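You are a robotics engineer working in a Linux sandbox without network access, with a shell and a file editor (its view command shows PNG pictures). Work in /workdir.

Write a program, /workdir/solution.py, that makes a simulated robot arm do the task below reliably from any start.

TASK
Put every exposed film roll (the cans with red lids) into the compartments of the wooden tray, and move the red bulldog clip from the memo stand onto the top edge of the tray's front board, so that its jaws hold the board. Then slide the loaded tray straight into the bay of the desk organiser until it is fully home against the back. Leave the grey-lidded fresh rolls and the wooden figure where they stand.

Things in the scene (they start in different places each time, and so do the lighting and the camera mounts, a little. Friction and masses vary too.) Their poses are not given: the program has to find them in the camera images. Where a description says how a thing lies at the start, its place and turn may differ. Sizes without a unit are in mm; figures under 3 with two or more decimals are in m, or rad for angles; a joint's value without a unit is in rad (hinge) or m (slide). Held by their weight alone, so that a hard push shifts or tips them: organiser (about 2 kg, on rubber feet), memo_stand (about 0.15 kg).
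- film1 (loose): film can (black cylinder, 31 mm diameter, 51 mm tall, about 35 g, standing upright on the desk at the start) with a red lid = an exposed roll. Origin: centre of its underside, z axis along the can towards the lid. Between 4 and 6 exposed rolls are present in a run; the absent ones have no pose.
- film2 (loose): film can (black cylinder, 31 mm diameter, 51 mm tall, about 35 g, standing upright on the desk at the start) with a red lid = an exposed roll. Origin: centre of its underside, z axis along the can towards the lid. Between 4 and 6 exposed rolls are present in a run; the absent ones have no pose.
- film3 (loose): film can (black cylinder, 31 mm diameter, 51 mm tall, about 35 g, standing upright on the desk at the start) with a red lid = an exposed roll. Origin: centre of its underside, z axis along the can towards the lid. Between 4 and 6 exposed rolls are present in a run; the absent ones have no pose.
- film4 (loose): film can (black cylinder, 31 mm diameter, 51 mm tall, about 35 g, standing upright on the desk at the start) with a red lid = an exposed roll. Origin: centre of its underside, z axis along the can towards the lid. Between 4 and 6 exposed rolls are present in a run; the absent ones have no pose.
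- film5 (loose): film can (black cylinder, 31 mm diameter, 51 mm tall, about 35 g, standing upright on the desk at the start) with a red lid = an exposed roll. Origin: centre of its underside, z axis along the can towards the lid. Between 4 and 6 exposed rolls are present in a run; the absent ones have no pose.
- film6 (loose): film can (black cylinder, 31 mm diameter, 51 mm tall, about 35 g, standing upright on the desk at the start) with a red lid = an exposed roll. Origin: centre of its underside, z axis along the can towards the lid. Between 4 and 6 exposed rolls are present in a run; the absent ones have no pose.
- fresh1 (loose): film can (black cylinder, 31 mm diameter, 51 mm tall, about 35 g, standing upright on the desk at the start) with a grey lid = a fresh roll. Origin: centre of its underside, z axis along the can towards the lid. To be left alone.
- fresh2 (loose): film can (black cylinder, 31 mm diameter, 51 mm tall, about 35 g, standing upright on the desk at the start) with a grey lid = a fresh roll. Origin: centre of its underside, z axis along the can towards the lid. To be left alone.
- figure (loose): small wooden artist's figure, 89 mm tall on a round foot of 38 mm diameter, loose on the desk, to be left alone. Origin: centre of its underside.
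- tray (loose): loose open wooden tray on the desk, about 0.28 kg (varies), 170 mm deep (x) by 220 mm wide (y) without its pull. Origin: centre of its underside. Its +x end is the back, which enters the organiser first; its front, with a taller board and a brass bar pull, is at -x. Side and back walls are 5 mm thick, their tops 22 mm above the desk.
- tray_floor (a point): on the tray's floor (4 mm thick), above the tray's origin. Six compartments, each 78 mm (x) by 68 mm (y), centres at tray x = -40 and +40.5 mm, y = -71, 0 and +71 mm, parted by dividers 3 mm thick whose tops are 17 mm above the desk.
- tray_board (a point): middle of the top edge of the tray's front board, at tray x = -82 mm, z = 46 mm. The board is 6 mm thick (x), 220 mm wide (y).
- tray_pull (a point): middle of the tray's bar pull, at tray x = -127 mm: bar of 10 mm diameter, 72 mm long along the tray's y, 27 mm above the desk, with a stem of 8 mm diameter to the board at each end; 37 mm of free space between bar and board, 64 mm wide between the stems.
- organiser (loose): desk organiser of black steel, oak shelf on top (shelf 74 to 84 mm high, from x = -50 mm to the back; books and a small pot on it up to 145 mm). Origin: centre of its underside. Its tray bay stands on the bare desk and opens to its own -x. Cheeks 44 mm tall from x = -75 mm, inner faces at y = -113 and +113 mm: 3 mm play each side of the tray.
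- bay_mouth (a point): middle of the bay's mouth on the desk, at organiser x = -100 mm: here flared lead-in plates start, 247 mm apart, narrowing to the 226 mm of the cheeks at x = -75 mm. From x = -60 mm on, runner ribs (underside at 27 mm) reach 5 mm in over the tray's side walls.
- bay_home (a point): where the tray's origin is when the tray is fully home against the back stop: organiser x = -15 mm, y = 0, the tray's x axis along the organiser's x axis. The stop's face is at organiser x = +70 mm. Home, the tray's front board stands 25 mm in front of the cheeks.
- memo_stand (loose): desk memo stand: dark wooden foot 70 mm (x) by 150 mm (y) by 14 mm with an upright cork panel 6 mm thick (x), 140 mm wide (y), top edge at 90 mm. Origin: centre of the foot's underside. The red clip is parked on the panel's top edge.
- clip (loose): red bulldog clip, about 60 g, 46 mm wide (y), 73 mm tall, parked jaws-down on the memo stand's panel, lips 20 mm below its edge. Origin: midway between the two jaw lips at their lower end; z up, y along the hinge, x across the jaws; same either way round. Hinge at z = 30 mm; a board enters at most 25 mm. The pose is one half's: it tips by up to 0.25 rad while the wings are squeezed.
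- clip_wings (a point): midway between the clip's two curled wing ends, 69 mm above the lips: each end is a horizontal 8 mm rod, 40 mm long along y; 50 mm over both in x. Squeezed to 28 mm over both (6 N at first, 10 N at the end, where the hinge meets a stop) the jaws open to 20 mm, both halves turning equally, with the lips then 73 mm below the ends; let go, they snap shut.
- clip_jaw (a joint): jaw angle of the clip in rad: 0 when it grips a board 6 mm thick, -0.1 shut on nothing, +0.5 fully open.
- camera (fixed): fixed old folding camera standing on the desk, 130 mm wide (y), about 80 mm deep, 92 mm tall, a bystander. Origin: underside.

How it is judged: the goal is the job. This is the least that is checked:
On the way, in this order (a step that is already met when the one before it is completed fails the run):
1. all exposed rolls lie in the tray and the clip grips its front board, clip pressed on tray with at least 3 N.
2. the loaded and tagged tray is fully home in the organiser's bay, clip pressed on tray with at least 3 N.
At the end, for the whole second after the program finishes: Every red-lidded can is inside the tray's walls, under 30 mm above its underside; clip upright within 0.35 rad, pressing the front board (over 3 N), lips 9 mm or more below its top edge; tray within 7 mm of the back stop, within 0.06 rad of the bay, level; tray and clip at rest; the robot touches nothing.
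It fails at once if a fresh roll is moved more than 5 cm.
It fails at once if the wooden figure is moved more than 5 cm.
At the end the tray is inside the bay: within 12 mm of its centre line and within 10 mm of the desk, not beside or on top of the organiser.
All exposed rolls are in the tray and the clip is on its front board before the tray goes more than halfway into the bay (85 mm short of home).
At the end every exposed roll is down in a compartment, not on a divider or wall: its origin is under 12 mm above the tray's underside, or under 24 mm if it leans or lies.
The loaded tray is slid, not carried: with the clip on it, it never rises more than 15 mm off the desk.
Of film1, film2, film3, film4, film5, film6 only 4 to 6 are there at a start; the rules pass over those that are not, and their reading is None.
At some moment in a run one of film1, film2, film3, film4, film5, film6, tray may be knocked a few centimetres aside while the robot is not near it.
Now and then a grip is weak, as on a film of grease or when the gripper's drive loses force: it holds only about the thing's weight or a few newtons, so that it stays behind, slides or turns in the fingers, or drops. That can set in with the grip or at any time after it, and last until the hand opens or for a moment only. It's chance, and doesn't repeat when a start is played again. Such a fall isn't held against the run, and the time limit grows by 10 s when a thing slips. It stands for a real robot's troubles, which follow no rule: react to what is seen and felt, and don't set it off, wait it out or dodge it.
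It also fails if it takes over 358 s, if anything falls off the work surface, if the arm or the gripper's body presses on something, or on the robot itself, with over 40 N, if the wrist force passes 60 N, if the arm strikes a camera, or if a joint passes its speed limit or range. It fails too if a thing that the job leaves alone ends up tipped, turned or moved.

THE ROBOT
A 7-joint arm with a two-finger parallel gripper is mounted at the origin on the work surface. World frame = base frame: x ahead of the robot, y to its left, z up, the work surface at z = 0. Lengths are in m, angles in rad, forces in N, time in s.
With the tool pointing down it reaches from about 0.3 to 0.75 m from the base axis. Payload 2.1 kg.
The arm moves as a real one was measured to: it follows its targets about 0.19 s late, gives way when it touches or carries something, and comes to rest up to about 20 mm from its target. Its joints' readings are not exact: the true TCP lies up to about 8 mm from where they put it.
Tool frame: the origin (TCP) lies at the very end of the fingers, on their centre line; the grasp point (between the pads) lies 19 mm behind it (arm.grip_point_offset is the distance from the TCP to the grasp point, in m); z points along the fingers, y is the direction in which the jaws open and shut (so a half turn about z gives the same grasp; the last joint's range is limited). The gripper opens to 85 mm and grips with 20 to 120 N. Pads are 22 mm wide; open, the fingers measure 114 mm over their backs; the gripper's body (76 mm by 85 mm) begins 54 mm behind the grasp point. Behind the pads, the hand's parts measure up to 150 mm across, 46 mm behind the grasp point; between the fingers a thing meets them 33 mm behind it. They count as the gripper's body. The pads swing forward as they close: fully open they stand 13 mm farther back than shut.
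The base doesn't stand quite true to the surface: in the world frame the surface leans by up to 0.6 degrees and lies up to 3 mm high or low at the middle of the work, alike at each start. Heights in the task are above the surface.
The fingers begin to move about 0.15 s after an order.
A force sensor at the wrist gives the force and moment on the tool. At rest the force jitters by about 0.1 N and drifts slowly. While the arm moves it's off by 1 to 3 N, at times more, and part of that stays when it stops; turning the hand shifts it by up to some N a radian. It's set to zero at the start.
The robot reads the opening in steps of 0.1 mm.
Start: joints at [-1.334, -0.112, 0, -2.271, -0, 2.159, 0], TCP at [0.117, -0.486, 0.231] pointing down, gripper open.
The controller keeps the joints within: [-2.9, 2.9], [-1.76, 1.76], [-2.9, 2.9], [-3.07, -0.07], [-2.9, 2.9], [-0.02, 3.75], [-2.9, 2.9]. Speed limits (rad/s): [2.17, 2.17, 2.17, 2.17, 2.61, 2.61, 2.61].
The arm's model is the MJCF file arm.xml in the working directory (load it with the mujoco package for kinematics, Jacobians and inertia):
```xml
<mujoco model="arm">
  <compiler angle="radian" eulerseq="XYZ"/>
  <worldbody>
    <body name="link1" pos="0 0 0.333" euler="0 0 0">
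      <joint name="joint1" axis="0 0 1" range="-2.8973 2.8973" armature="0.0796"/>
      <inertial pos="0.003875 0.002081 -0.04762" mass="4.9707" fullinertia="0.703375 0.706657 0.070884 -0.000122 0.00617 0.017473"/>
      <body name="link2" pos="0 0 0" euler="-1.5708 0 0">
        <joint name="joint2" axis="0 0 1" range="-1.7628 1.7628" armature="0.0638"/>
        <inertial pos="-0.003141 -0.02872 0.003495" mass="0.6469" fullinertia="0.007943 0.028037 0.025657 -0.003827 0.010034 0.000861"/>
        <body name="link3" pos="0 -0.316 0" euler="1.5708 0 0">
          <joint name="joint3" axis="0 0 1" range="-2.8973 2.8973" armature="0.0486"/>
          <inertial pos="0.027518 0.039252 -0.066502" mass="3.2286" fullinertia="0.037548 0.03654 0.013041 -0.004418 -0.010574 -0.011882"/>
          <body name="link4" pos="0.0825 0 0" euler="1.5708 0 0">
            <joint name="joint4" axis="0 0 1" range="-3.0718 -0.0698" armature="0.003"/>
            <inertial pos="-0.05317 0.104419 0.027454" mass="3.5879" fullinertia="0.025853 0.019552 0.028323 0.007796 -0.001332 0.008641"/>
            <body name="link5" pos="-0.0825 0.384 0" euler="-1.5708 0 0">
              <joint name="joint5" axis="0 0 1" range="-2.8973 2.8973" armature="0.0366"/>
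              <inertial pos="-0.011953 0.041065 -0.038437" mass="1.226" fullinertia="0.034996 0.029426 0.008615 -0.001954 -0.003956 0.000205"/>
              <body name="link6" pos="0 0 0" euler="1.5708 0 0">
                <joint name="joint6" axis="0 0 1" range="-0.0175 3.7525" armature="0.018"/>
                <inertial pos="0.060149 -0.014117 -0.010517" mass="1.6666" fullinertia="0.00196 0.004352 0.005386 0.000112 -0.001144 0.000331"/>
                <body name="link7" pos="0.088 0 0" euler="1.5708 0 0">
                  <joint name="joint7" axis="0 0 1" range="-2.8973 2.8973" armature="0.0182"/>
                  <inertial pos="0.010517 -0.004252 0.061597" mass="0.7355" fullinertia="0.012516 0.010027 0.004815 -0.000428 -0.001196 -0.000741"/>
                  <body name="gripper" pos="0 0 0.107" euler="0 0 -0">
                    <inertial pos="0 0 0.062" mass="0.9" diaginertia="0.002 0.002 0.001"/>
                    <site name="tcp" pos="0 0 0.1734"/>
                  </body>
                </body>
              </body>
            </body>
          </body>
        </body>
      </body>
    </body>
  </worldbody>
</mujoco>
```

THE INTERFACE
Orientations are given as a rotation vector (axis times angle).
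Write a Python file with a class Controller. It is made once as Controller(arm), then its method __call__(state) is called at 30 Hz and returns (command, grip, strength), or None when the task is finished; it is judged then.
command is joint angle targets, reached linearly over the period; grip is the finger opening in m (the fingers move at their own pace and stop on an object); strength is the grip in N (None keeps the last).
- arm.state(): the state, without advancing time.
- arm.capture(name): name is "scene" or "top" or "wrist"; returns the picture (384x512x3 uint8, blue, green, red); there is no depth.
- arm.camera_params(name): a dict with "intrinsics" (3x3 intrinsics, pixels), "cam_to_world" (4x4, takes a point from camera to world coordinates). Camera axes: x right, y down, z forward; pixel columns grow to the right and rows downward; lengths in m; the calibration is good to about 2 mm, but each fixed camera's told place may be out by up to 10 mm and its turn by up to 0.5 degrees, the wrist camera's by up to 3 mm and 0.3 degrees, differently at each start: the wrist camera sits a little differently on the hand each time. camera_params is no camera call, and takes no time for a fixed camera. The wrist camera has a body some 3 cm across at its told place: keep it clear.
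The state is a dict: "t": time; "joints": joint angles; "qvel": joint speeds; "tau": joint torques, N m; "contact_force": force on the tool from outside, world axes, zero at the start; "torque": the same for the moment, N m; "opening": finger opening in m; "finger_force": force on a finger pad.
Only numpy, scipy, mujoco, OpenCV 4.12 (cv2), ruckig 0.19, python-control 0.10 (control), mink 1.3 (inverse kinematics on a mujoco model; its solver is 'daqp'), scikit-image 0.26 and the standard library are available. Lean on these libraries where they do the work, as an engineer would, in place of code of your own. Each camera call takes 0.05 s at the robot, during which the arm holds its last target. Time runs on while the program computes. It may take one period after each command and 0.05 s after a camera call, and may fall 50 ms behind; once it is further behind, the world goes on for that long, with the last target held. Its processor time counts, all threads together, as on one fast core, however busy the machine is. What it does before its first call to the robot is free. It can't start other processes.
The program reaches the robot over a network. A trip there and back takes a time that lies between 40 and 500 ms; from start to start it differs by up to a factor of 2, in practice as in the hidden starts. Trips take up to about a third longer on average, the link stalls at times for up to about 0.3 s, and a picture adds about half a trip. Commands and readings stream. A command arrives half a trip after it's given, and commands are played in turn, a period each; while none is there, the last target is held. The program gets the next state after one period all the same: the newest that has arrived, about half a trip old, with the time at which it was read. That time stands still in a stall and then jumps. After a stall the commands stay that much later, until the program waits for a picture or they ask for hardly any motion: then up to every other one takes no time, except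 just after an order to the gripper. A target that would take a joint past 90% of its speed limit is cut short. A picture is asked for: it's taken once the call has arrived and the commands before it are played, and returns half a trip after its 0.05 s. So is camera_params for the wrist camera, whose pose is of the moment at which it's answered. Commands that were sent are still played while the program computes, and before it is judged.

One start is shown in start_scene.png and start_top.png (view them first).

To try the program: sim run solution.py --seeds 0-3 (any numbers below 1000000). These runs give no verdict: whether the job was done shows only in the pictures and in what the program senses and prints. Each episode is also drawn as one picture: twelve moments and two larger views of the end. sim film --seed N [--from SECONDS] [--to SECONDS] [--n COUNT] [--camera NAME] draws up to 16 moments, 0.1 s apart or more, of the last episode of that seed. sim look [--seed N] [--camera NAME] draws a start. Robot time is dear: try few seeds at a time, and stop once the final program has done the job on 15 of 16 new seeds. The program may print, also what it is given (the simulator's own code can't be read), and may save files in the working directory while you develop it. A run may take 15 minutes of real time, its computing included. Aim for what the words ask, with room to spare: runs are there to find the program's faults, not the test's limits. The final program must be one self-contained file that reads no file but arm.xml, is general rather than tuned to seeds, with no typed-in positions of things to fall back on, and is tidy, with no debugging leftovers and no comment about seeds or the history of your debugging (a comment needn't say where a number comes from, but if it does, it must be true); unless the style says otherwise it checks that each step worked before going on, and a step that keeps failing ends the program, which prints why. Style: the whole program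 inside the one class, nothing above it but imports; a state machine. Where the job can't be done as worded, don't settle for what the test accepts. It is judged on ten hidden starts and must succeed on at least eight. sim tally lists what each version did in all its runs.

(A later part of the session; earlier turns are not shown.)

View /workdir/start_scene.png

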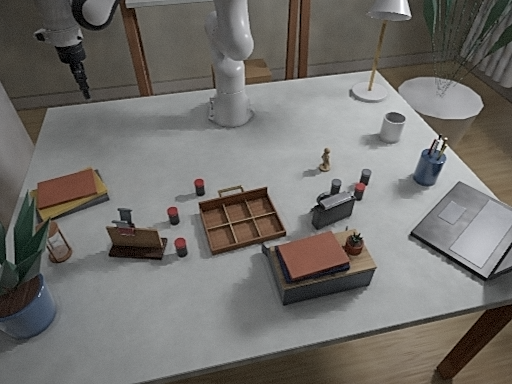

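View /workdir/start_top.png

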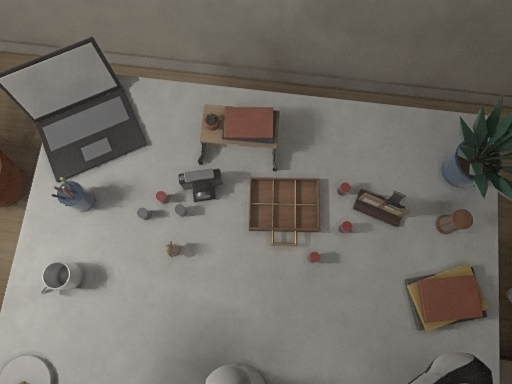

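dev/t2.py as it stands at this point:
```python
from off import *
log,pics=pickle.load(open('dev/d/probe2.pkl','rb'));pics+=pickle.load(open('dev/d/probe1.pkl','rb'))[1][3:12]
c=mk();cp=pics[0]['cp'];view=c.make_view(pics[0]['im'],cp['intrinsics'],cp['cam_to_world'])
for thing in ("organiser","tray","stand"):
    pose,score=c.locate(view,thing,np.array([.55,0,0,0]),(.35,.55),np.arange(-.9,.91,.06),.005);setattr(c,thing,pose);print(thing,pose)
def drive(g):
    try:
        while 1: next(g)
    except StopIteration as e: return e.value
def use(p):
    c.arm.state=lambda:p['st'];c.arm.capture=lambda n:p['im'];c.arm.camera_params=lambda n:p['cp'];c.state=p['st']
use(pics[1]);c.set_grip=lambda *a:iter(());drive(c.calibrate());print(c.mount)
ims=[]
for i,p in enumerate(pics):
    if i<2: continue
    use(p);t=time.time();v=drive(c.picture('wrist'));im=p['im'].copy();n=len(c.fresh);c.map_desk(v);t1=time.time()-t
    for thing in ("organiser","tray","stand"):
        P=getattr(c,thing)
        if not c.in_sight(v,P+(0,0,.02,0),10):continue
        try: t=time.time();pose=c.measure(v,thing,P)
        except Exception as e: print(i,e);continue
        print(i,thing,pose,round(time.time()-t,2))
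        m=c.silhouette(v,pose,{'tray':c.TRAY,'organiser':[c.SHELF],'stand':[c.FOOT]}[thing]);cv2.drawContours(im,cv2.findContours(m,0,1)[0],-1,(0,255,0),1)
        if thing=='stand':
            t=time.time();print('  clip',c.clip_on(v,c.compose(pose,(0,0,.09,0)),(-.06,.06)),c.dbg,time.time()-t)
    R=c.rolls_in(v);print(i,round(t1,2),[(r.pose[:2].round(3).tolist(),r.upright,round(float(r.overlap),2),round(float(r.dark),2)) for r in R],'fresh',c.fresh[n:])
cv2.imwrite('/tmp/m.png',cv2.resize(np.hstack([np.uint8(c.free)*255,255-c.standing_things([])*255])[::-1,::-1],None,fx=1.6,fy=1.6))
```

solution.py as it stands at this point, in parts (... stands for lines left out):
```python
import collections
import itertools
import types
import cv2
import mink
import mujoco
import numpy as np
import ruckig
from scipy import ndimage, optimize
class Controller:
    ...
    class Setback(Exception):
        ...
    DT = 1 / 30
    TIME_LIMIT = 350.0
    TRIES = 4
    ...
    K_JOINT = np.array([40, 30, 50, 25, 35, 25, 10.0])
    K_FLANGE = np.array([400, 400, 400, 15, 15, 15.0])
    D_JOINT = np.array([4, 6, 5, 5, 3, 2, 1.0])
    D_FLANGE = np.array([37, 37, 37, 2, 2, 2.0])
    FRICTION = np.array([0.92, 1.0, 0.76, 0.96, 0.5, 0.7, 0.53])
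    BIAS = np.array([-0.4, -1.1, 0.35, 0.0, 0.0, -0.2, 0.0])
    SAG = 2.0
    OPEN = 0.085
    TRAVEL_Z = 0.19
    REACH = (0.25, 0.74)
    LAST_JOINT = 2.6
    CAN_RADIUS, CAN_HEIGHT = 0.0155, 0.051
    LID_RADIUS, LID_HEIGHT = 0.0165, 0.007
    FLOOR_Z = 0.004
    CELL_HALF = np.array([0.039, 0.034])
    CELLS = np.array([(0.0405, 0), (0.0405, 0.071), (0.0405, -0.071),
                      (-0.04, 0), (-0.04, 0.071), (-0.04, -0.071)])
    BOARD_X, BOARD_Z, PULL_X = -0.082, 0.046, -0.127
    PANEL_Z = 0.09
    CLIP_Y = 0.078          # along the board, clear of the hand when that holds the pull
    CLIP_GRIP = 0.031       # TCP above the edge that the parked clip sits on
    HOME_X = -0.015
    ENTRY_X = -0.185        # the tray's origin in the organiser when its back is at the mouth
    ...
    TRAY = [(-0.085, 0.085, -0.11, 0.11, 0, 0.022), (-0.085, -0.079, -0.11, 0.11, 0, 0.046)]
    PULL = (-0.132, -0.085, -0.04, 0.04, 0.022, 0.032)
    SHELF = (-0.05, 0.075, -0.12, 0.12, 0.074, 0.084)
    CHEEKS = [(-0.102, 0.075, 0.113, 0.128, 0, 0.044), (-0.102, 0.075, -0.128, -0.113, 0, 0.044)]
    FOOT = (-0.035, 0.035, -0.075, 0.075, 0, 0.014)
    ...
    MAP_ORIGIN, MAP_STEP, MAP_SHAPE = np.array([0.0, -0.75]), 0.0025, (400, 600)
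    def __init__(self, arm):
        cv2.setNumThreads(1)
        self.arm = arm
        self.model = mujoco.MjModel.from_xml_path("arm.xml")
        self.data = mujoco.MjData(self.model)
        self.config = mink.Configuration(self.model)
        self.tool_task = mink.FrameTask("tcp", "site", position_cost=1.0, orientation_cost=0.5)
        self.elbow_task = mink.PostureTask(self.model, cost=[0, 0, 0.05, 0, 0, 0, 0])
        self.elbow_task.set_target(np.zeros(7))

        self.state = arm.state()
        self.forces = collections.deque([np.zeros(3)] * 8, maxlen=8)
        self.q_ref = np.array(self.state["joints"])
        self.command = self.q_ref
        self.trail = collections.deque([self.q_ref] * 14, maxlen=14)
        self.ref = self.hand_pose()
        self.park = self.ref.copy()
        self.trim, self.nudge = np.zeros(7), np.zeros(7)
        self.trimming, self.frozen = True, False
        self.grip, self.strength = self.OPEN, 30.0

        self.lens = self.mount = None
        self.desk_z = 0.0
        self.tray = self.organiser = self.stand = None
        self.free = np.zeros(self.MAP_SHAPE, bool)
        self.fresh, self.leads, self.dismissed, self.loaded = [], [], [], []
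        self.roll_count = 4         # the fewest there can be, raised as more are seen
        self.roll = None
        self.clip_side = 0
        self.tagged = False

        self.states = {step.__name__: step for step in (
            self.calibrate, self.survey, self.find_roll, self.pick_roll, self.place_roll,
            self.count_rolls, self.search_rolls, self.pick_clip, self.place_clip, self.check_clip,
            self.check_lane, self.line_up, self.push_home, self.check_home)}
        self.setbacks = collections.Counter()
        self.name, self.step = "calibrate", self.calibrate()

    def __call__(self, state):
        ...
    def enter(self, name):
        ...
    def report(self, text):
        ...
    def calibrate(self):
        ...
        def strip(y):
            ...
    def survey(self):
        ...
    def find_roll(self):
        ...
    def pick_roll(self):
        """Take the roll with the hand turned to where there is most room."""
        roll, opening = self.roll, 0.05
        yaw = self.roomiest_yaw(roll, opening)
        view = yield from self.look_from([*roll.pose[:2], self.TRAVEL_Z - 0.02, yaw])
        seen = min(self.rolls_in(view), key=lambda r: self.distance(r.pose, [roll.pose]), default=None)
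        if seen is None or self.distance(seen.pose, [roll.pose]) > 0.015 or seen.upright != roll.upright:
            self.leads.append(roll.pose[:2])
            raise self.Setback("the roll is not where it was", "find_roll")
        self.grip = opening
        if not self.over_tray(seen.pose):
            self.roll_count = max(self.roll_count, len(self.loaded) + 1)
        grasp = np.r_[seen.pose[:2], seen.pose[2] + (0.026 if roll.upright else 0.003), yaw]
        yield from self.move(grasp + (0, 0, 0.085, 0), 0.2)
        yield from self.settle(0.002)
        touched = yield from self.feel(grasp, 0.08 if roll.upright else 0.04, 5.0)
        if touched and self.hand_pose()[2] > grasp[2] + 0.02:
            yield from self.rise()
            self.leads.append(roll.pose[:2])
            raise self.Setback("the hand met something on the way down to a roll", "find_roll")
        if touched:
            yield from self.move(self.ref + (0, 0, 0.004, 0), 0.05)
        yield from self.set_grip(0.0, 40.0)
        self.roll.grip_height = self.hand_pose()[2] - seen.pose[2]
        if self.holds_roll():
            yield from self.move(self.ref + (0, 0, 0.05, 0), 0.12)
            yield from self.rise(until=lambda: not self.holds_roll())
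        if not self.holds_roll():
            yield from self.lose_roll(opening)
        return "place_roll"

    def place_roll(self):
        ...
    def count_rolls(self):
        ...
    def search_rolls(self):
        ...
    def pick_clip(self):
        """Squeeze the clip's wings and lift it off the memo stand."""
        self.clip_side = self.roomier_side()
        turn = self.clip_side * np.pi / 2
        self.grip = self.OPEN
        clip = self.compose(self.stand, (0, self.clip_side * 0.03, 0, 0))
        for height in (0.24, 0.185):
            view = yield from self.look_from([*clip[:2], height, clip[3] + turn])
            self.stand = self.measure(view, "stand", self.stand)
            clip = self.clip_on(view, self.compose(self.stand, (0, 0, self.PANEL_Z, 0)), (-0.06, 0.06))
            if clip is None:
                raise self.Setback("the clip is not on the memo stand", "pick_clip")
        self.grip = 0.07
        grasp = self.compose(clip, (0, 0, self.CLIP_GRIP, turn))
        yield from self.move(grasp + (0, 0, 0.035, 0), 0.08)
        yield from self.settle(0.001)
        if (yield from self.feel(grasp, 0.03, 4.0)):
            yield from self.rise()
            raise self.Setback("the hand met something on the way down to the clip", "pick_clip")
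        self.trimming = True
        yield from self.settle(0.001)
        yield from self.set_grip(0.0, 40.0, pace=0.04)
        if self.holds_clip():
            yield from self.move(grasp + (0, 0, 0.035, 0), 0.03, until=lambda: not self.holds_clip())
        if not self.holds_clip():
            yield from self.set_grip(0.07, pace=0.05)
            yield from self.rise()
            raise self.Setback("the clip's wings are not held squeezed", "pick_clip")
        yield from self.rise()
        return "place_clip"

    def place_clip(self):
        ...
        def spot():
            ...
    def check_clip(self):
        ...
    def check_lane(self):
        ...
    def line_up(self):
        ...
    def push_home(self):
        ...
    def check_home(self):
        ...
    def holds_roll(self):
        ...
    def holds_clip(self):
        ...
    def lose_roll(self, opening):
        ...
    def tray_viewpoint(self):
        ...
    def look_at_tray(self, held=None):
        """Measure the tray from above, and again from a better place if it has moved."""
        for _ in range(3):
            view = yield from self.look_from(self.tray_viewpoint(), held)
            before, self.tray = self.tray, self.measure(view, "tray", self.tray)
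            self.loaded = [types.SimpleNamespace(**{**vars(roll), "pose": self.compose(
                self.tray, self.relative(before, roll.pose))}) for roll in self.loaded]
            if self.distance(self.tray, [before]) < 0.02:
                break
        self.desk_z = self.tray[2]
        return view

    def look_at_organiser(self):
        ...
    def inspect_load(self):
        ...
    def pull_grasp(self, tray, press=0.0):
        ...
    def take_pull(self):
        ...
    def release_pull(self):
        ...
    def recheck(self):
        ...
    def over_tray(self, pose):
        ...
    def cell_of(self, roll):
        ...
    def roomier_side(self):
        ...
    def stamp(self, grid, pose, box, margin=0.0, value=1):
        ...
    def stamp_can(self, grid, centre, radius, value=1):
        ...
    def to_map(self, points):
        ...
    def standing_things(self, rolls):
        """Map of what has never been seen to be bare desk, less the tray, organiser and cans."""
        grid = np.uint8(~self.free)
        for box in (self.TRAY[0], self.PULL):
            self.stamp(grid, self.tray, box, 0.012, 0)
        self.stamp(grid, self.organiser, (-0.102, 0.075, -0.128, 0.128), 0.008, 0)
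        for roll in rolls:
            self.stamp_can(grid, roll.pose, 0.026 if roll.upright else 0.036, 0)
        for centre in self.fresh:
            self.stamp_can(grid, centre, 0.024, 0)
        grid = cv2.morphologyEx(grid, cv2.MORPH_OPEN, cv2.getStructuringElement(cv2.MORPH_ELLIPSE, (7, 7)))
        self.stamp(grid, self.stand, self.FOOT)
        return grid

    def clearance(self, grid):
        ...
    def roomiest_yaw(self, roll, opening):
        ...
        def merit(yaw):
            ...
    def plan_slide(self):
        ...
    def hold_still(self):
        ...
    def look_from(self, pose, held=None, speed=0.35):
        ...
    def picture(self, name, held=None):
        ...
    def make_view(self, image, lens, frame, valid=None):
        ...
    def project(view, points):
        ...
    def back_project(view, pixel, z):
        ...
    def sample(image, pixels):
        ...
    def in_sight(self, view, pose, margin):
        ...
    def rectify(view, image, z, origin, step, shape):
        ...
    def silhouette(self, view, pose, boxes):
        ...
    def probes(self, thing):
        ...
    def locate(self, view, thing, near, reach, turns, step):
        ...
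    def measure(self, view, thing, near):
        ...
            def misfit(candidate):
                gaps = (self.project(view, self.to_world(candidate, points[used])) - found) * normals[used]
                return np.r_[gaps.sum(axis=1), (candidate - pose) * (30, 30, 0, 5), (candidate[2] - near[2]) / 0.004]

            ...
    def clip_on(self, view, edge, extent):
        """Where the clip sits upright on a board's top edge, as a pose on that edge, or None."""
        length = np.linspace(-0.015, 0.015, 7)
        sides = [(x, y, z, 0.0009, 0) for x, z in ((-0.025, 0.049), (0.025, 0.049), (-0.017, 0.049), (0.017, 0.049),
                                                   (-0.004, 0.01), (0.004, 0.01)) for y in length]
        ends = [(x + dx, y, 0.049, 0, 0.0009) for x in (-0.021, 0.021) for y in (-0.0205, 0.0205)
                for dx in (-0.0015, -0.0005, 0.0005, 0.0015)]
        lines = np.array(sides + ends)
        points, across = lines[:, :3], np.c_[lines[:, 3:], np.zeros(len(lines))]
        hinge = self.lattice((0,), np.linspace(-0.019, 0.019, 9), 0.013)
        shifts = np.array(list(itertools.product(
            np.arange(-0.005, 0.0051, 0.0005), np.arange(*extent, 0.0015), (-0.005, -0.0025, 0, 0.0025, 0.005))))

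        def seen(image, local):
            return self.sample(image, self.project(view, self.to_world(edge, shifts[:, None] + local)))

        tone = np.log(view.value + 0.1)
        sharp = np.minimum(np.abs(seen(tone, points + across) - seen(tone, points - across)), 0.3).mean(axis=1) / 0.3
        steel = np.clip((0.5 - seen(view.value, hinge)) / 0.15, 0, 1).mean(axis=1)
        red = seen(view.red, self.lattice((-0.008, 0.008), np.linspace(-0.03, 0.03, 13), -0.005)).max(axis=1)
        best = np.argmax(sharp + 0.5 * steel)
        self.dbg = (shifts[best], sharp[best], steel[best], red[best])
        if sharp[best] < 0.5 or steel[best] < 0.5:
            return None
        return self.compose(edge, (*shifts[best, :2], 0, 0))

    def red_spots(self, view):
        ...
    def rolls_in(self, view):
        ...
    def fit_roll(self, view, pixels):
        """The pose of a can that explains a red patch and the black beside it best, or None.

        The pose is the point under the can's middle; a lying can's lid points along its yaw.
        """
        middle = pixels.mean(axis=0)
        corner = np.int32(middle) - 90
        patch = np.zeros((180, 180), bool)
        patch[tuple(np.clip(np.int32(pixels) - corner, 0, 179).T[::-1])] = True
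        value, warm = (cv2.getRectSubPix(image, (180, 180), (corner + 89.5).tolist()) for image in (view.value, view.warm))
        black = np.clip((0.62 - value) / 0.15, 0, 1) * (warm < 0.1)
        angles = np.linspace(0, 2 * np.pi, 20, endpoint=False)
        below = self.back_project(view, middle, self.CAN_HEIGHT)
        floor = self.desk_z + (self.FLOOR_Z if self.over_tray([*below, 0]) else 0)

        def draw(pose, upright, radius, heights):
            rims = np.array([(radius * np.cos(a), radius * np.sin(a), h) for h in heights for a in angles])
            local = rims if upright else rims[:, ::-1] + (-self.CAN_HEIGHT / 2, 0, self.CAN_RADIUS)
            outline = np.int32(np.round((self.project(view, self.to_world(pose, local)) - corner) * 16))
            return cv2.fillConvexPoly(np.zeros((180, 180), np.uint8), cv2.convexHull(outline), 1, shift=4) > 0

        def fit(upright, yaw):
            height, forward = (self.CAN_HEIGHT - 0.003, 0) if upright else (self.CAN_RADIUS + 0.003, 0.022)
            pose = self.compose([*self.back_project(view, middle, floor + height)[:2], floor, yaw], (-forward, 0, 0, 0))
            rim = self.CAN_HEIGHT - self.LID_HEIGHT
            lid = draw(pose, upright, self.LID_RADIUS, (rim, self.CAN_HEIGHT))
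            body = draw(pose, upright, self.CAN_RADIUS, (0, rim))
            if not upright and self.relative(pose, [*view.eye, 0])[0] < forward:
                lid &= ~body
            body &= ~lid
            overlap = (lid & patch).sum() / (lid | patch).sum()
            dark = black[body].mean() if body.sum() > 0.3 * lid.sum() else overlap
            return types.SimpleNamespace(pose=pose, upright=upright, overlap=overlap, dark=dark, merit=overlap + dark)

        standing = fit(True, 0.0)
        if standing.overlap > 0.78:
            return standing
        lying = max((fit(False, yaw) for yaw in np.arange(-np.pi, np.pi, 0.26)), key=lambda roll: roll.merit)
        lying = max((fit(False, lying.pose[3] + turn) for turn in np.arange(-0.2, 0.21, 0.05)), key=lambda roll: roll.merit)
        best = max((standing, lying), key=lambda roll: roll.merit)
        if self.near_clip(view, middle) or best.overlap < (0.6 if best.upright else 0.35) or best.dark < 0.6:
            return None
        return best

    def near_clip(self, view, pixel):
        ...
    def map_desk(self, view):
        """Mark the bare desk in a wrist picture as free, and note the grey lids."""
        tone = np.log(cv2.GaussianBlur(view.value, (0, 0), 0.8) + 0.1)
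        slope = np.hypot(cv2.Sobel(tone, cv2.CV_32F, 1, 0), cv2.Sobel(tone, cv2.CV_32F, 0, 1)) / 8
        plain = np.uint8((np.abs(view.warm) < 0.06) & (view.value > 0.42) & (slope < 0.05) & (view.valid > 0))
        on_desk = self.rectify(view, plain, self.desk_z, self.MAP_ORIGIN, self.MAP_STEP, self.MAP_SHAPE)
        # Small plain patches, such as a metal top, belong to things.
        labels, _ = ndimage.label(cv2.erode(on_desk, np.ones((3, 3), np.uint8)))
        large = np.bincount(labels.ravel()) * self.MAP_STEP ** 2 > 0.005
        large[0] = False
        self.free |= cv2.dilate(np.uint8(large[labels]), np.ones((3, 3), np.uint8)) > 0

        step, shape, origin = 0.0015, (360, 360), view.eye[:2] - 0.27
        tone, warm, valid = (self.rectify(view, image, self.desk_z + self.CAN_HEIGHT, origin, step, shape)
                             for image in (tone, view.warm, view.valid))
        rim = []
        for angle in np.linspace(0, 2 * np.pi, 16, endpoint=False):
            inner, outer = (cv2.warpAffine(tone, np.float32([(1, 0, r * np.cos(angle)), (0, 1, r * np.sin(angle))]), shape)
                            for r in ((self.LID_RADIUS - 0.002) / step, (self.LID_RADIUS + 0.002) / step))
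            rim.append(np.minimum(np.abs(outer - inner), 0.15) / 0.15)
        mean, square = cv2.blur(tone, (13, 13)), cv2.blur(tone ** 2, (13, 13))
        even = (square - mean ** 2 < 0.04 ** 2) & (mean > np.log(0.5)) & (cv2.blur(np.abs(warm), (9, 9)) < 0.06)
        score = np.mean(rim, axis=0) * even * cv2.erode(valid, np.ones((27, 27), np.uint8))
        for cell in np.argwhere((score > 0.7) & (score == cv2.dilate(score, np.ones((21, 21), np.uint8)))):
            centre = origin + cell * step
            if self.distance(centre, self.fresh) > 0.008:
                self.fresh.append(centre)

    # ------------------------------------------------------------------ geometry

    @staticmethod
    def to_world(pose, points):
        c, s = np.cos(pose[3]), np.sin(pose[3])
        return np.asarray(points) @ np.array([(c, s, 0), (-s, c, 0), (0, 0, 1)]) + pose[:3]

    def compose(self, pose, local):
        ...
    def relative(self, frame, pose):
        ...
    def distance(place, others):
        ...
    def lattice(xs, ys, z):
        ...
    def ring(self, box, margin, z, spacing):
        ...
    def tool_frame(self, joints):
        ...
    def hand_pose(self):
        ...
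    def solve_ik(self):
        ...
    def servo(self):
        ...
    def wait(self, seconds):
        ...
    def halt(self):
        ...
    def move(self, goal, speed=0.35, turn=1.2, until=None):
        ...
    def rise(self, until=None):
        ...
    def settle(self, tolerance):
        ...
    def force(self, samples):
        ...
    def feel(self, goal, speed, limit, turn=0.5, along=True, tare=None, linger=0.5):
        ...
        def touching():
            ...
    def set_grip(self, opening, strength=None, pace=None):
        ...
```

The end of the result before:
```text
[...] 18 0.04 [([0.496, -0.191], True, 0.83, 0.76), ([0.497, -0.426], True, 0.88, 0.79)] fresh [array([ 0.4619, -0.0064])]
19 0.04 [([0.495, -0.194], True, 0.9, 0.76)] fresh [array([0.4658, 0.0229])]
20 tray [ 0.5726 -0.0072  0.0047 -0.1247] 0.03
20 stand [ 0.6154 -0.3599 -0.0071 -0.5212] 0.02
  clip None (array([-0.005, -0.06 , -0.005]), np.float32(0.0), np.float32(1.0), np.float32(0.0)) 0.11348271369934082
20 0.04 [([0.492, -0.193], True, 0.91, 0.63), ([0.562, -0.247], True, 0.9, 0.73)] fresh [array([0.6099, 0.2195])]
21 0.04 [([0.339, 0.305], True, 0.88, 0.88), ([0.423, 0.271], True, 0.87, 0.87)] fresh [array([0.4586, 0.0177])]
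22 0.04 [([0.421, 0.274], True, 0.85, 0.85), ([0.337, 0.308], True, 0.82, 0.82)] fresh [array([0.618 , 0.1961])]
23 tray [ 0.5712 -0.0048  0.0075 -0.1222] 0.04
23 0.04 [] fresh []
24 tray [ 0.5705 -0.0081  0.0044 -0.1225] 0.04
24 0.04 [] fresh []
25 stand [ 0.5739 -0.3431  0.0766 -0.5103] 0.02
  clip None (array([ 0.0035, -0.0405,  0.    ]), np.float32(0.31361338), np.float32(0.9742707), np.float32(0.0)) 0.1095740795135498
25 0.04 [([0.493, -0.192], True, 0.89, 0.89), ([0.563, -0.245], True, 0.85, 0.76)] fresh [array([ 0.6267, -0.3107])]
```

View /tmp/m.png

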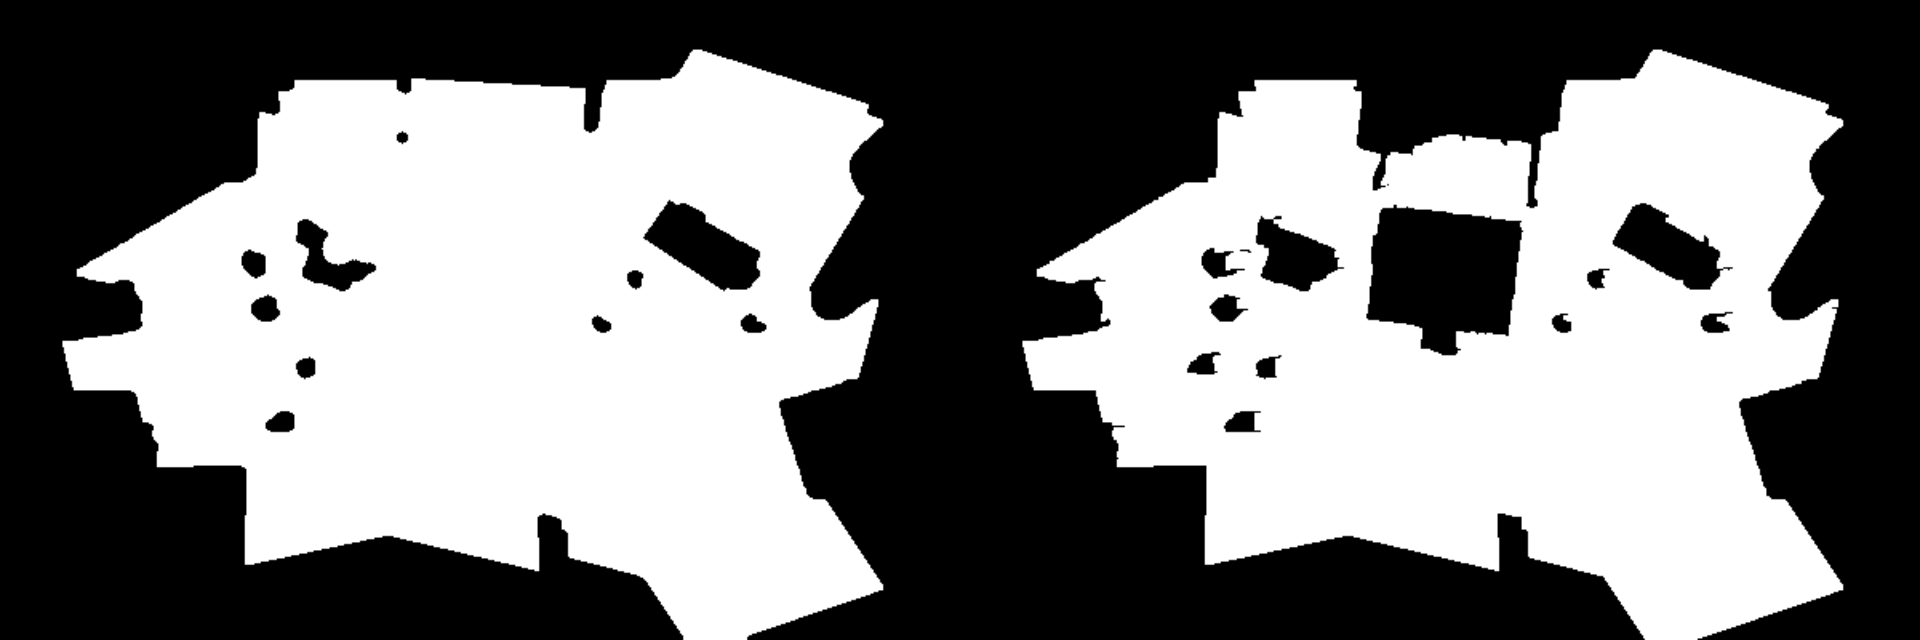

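```bash
cd /workdir; cat > dev/t3.py <<'E'
exec(open('dev/t2.py').read().split('ims=[]')[0])
rows=[]
for i in (5,11,20,21,22):
    use(pics[i]);view=drive(c.picture('wrist'))
    tone = np.log(cv2.GaussianBlur(view.value, (0, 0), 0.8) + 0.1)
    slope = np.hypot(cv2.Sobel(tone, cv2.CV_32F, 1, 0), cv2.Sobel(tone, cv2.CV_32F, 0, 1)) / 8
    rows.append(np.hstack([pics[i]['im']]+[cv2.applyColorMap(np.uint8(np.clip(a,0,1)*255),cv2.COLORMAP_TURBO) for a in (view.value,view.warm*2.5+.25,slope*10)])[:270])
cv2.imwrite('/tmp/m.png',np.vstack(rows))
E
python dev/t3.py >/dev/null
```

View /tmp/m.png

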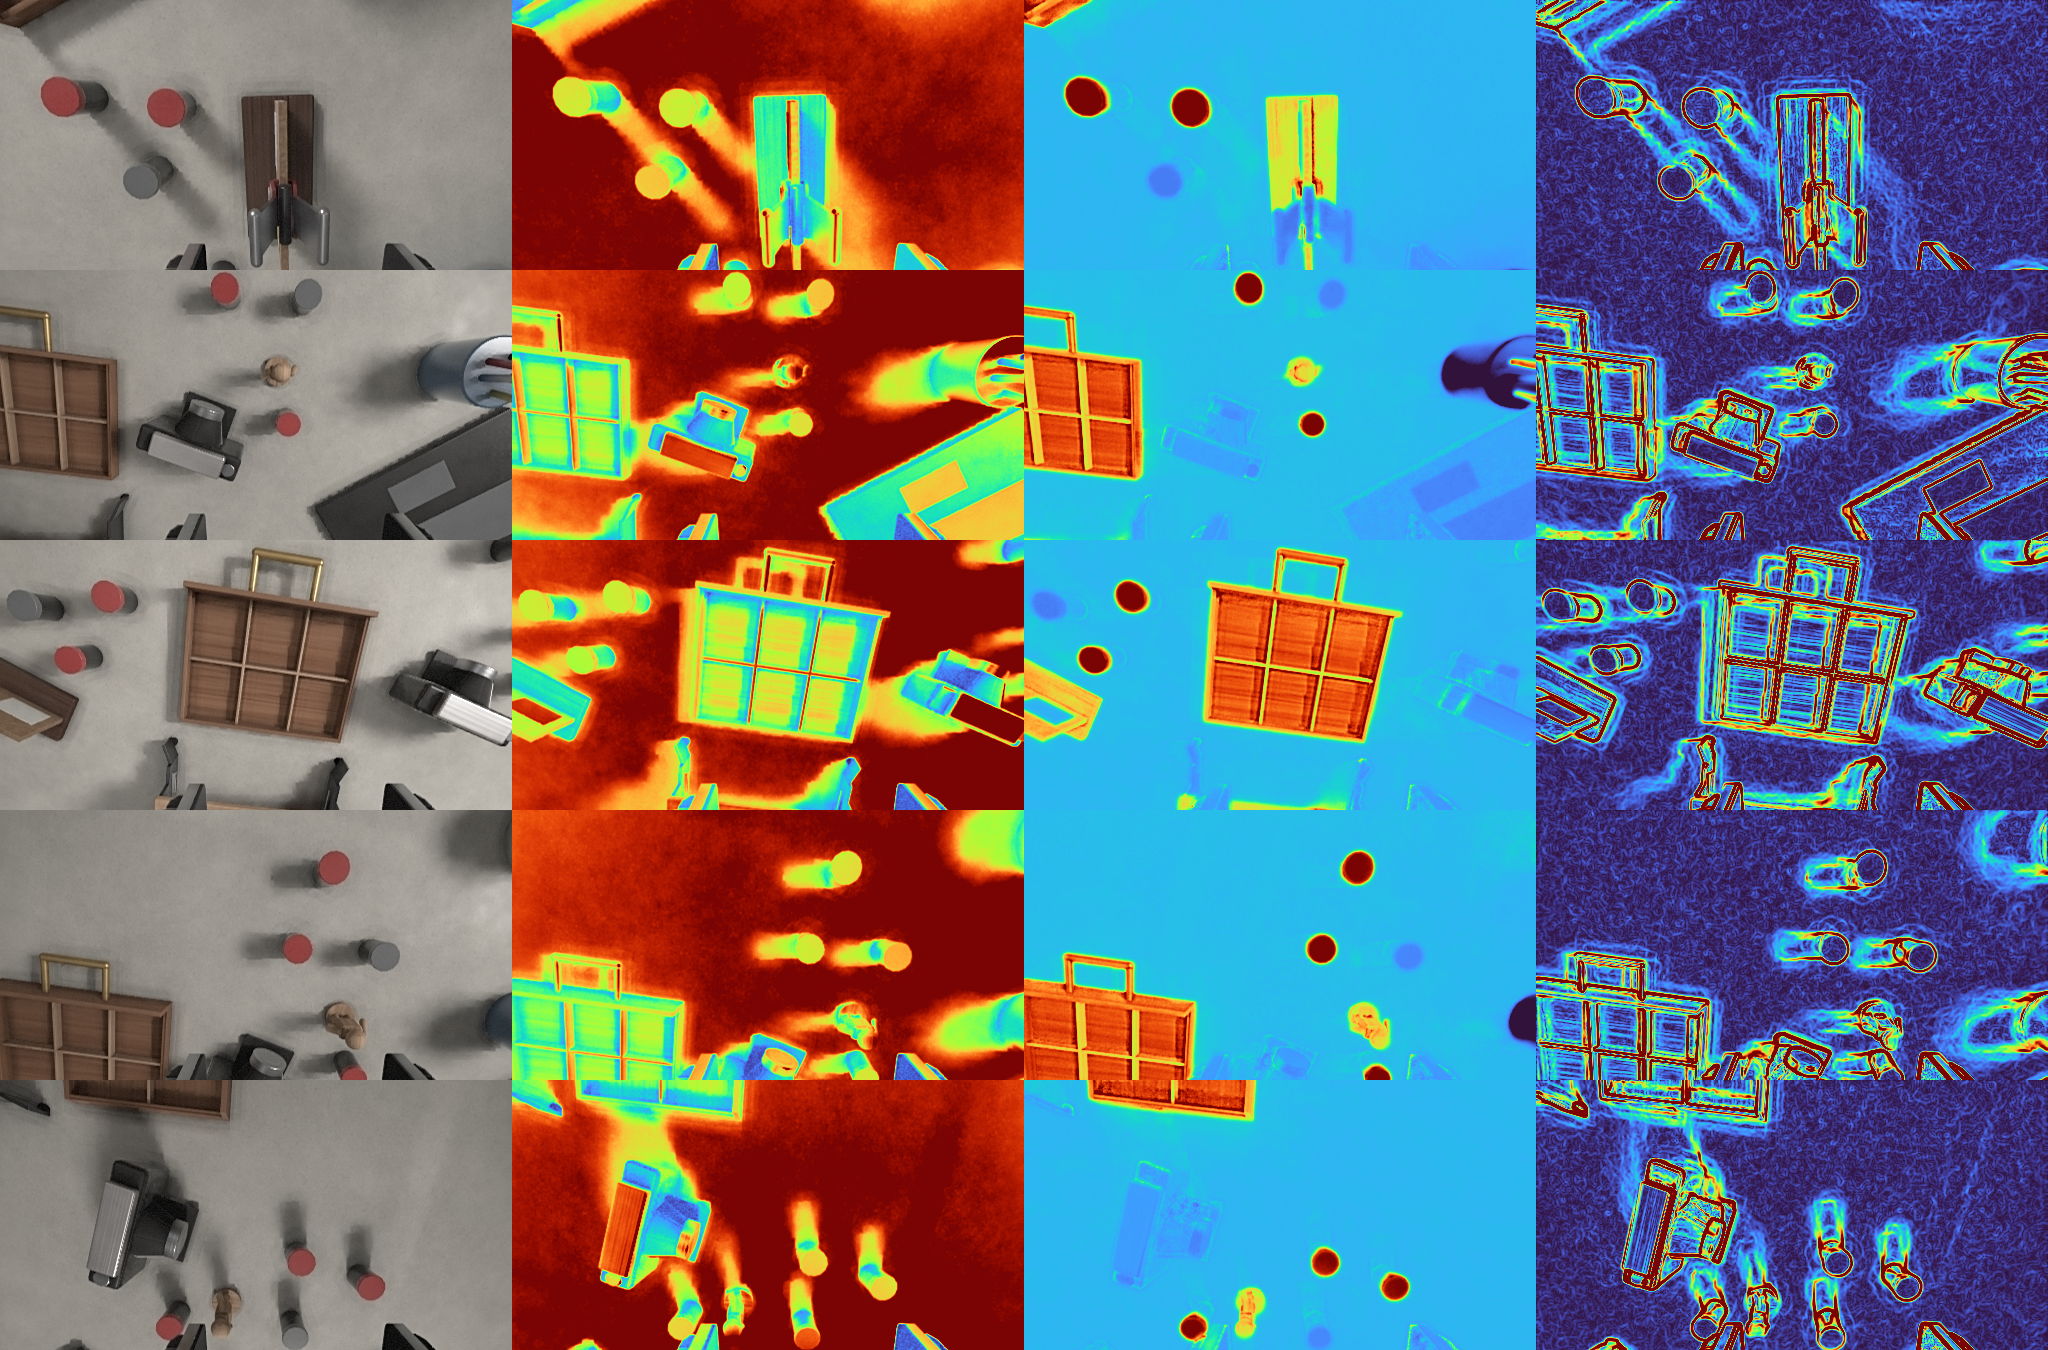

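```bash
cd /workdir; python - <<'E'
s=open('solution.py').read()
def R(a,b):
    global s
    assert a in s,a
    s=s.replace(a,b)
R("""        self.free = np.zeros(self.MAP_SHAPE, bool)
        self.fresh, self.leads,""","""        self.times_seen, self.times_bare, self.vacant = (np.zeros(self.MAP_SHAPE, np.uint8) for _ in range(3))
        self.grey_lids, self.fresh = [], []
        self.leads,""")
R("self.dismissed, self.loaded = [], [], [], []","self.dismissed, self.loaded = [], [], []")
R('''        """Map of what has never been seen to be bare desk, less the tray, organiser and cans."""
        grid = np.uint8(~self.free)
        for box in (self.TRAY[0], self.PULL):
            self.stamp(grid, self.tray, box, 0.012, 0)
''','''        """Map of what has seldom been seen to be bare desk, less the tray, organiser and cans."""
        grid = np.uint8((self.times_bare <= 0.2 * self.times_seen) & (self.vacant == 0))
''')
R("""        self.desk_z = self.tray[2]
""","""        self.desk_z = self.tray[2]
        for box in (self.TRAY[0], self.PULL):
            self.stamp(self.vacant, self.tray, box, 0.008)
""")
R("""        self.roll.grip_height =""","""        self.stamp_can(self.vacant, seen.pose, 0.026)
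        self.roll.grip_height =""")
R("""        plain = np.uint8((np.abs(view.warm) < 0.06) & (view.value > 0.42) & (slope < 0.05) & (view.valid > 0))
        on_desk = self.rectify(view, plain, self.desk_z, self.MAP_ORIGIN, self.MAP_STEP, self.MAP_SHAPE)
""","""        tint = cv2.GaussianBlur(view.warm, (0, 0), 1.5)
        plain = np.uint8((tint > -0.03) & (tint < 0.06) & (view.value > 0.45) & (slope < 0.05)) * view.valid
        on_desk, seen = (self.rectify(view, image, self.desk_z, self.MAP_ORIGIN, self.MAP_STEP, self.MAP_SHAPE)
                         for image in (plain, view.valid))
""")
R("""        self.free |= cv2.dilate(np.uint8(large[labels]), np.ones((3, 3), np.uint8)) > 0

""",'''        self.times_bare += cv2.dilate(np.uint8(large[labels]), np.ones((3, 3), np.uint8))
        self.times_seen += seen
        self.note_grey_lids(view, tone)

    def note_grey_lids(self, view, tone):
        """Count even, bluish discs of a lid's size; the two best attested are the fresh rolls."""
''')
R('"""Mark the bare desk in a wrist picture as free, and note the grey lids."""','"""Add the bare desk and the grey lids in a wrist picture to the desk map."""')
a=s.index("        even = (square");b=s.index("    # ------------------------------------------------------------------ geometry")
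s=s[:a]+'''        tint = cv2.blur(warm, (11, 11))
        even = (square - mean ** 2 < 0.04 ** 2) & (mean > np.log(0.5)) & (tint > -0.1) & (tint < -0.015)
        score = np.mean(rim, axis=0) * even * cv2.erode(valid, np.ones((23, 23), np.uint8))
        for cell in np.argwhere((score > 0.55) & (score == cv2.dilate(score, np.ones((21, 21), np.uint8)))):
            self.grey_lids.append((origin + cell * step, score[tuple(cell)] ** 2 * -tint[tuple(cell)]))
        self.fresh, left = [], self.grey_lids
        while left and len(self.fresh) < 2:
            groups = [[lid for lid in left if self.distance(lid[0], [centre]) < 0.015] for centre, _ in left]
            centres, weights = zip(*max(groups, key=lambda group: sum(weight for _, weight in group)))
            self.fresh.append(np.average(centres, axis=0, weights=weights))
            left = [lid for lid in left if self.distance(lid[0], self.fresh) > 0.03]

'''+s[b:]
R("(0.62 - value) / 0.15","(0.72 - value) / 0.2")
a=s.index("        clip = self.compose(self.stand, (0, self.clip_side * 0.03");b=s.index("        self.grip = 0.07\n")
s=s[:a]+'''        view = yield from self.look_from(self.compose(self.stand, (0, self.clip_side * 0.055, 0.24, turn)))
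        self.stand = self.measure(view, "stand", self.stand)
        clip = self.clip_on(view, self.compose(self.stand, (0, 0, self.PANEL_Z, 0)), (-0.06, 0.06))
        if clip is not None:
            view = yield from self.look_from([*clip[:2], self.TRAVEL_Z, clip[3] + turn])
            clip = self.clip_on(view, clip, (-0.009, 0.0091))
        if clip is None:
            raise self.Setback("the clip is not on the memo stand", "pick_clip")
'''+s[b:]
R("(candidate[2] - near[2]) / 0.004]","np.full(8, (candidate[2] - near[2]) / 0.015)]")
R("for y in (-0.0205, 0.0205)","for y in (-0.021, 0.021)")
R("dark=dark, merit","dark=dark, ratio=patch.sum()/lid.sum(), merit")
open('solution.py','w').write(s)
E
sed -i 's/np.uint8(c.free)\*255/np.uint8(255*(c.times_bare\/(c.times_seen+.01)))/; s/round(float(r.dark),2))/round(float(r.dark),2),round(float(r.ratio),2))/; s/n=len(c.fresh)/n=len(c.grey_lids)/; s/c.fresh\[n:\]/c.grey_lids[n:]/' dev/t2.py; python dev/t2.py | grep fresh | cut -c1-260
cat > dev/tail.py <<'E'


import pickle, os, time
_Base = Controller
class Controller(_Base):
    def __init__(s, arm):
        s.pics=[]; s.log=[]; s.notes=[]
        super().__init__(arm)
        cap=arm.capture
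        s._id=f"{int(time.time()*1000)%10**8}"; print('ID',s._id)
    def make_view(s,image,lens,frame,valid=None):
        s.pics.append(dict(im=image,lens=lens,frame=frame,valid=None if valid is None else valid.copy(),t=s.state['t'],name=s.name,tray=s.tray,org=s.organiser,stand=s.stand,desk_z=s.desk_z,side=s.clip_side,tagged=s.tagged))
        return super().make_view(image,lens,frame,valid)
    def note(s,*a): s.notes.append(f"{s.state['t']:.1f} [{len(s.pics)-1}] {s.name} "+' '.join(str(np.round(x,4)) if isinstance(x,np.ndarray) else str(x) for x in a))
    def measure(s,v,thing,near):
        p=super().measure(v,thing,near); s.note(thing,p); return p
    def clip_on(s,v,e,x):
        r=super().clip_on(v,e,x); s.note('clip',r,getattr(s,'dbg',None)); return r
    def rolls_in(s,v):
        R=super().rolls_in(v); s.note('rolls',[(r.pose[[0,1,3]].round(3).tolist(),int(r.upright),round(float(r.overlap),2),round(float(r.dark),2)) for r in R]); return R
    def roomiest_yaw(s,r,o):
        y=super().roomiest_yaw(r,o); s.note('yaw',y); return y
    def plan_slide(s):
        p=super().plan_slide(); s.note('plan',np.array([s.relative(s.organiser,x) for x in [s.tray]+p])); return p
    def feel(s,goal,*a,**k):
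        r=yield from super().feel(goal,*a,**k); s.note('feel',r,s.hand_pose()-goal); return r
    def set_grip(s,*a,**k):
        yield from super().set_grip(*a,**k); s.note('grip',a,round(s.state['opening'],4),round(s.state['finger_force'],1))
    def dump(s):
        pickle.dump(dict(pics=s.pics,log=s.log,notes=s.notes,map=(s.times_seen,s.times_bare,s.vacant,s.fresh),things=s.standing_things([]) if s.stand is not None else None),open(f'dev/d/r{s._id}.pkl','wb'))
    def __call__(s,st):
        try: r=super().__call__(st)
        except Exception:
            import traceback; print(traceback.format_exc()); r=None
        s.log.append(dict(st,ref=s.ref.copy(),p=s.hand_pose(),name=s.name,grip=s.grip,trim=s.trim.copy()))
        if r is None or st['t']>s.__dict__.get('_next',1e9): s.dump()
        return r
E
cat > dev/go.sh <<'E'
cd /workdir; cat solution.py dev/tail.py > dev/run.py; sim run dev/run.py --seeds $1 2>&1 | tee dev/last.txt
awk '/^seed .*:/{s=$2; sub(":","",s)} /ID /{system("mv dev/d/r"$2".pkl dev/d/s"s".pkl")}' dev/last.txt
E
cat > dev/show.py <<'E'
import sys,pickle,numpy as np,cv2
D=pickle.load(open(f'dev/d/s{sys.argv[1]}.pkl','rb'))
if len(sys.argv)==2: print('\n'.join(D['notes']))
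else:
    idx=[i for a in sys.argv[2:] for i in (range(int(a.split('-')[0]),int(a.split('-')[1])+1) if '-' in a else [int(a)]) if i<len(D['pics'])]
    ims=[cv2.putText(D['pics'][i]['im'].copy(),f"{i} {D['pics'][i]['name']} {D['pics'][i]['t']:.0f}",(5,375),0,.6,(0,255,255),1) for i in idx]
    n=min(4,len(ims));ims+=[ims[0]*0]*(-len(ims)%n)
    cv2.imwrite('/tmp/m.png',np.vstack([np.hstack(ims[i:i+n]) for i in range(0,len(ims),n)]))
E
```

View /tmp/m.png

```text
2 0.1 [([0.492, -0.193], True, 0.86, 0.86, 0.86), ([0.562, -0.247], True, 0.85, 0.85, 0.85)] fresh [(array([ 0.5016, -0.286 ]), np.float32(0.019034266)), (array([ 0.6591, -0.397 ]), np.float32(0.014698023))]
3 0.09 [([0.49, -0.189], True, 0.84, 0.85, 0.84), ([0.56, -0.243], True, 0.84, 0.84, 0.84)] fresh [(array([ 0.5025, -0.2829]), np.float32(0.026711674))]
4 0.07 [([0.491, -0.189], True, 0.84, 0.84, 0.84), ([0.561, -0.243], True, 0.84, 0.84, 0.84), ([0.491, -0.423], True, 0.88, 0.75, 0.88)] fresh [(array([ 0.5011, -0.2829]), np.float32(0.019516522))]
5 0.07 [([0.49, -0.188], True, 0.86, 0.84, 0.86), ([0.56, -0.242], True, 0.85, 0.85, 0.85)] fresh [(array([ 0.5018, -0.285 ]), np.float32(0.033224612))]
6 0.07 [([0.49, -0.189], True, 0.85, 0.83, 0.85), ([0.56, -0.243], True, 0.85, 0.85, 0.85)] fresh [(array([ 0.5012, -0.2831]), np.float32(0.025605746))]
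7 0.08 [] fresh []
8 0.08 [] fresh []
9 0.07 [] fresh []
10 0.08 [] fresh []
11 0.08 [([0.42, 0.27], True, 0.86, 0.86, 0.86), ([0.581, 0.348], True, 0.83, 0.83, 0.83)] fresh [(array([0.4293, 0.3682]), np.float32(0.02877252))]
12 0.08 [([0.425, 0.274], True, 0.84, 0.86, 0.84)] fresh []
13 0.08 [] fresh []
14 0.08 [([0.425, 0.274], True, 0.84, 0.86, 0.84)] fresh []
15 0.08 [] fresh []
16 0.08 [] fresh []
17 0.08 [([0.494, -0.194], True, 0.83, 0.85, 0.83), ([0.564, -0.248], True, 0.81, 0.84, 0.81)] fresh [(array([ 0.5052, -0.2866]), np.float32(0.030281661))]
18 0.08 [([0.496, -0.191], True, 0.83, 0.84, 0.83), ([0.497, -0.426], True, 0.88, 0.87, 0.88)] fresh [(array([ 0.5054, -0.2839]), np.float32(0.025851373))]
19 0.08 [([0.495, -0.194], True, 0.9, 0.84, 0.9)] fresh [(array([ 0.5048, -0.2816]), np.float32(0.015945299))]
20 0.08 [([0.492, -0.193], True, 0.91, 0.75, 0.91), ([0.562, -0.247], True, 0.9, 0.8, 0.9)] fresh [(array([ 0.5034, -0.2815]), np.float32(0.016019283)), (array([0.6099, 0.2195]), np.float32(0.016445147))]
21 0.08 [([0.339, 0.305], True, 0.88, 0.88, 0.88), ([0.423, 0.271], True, 0.87, 0.87, 0.87)] fresh [(array([0.4286, 0.3687]), np.float32(0.02963136))]
22 0.08 [([0.421, 0.274], True, 0.85, 0.85, 0.85), ([0.337, 0.308], True, 0.82, 0.88, 0.82)] fresh [(array([0.618 , 0.1961]), np.float32(0.010141289)), (array([0.6465, 0.2636]), np.float32(0.008295181))]
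23 0.08 [] fresh []
24 0.08 [] fresh []
25 0.08 [([0.493, -0.192], True, 0.89, 0.89, 0.89), ([0.563, -0.245], True, 0.85, 0.85, 0.85)] fresh [(array([ 0.5052, -0.2852]), np.float32(0.018619474))]
```

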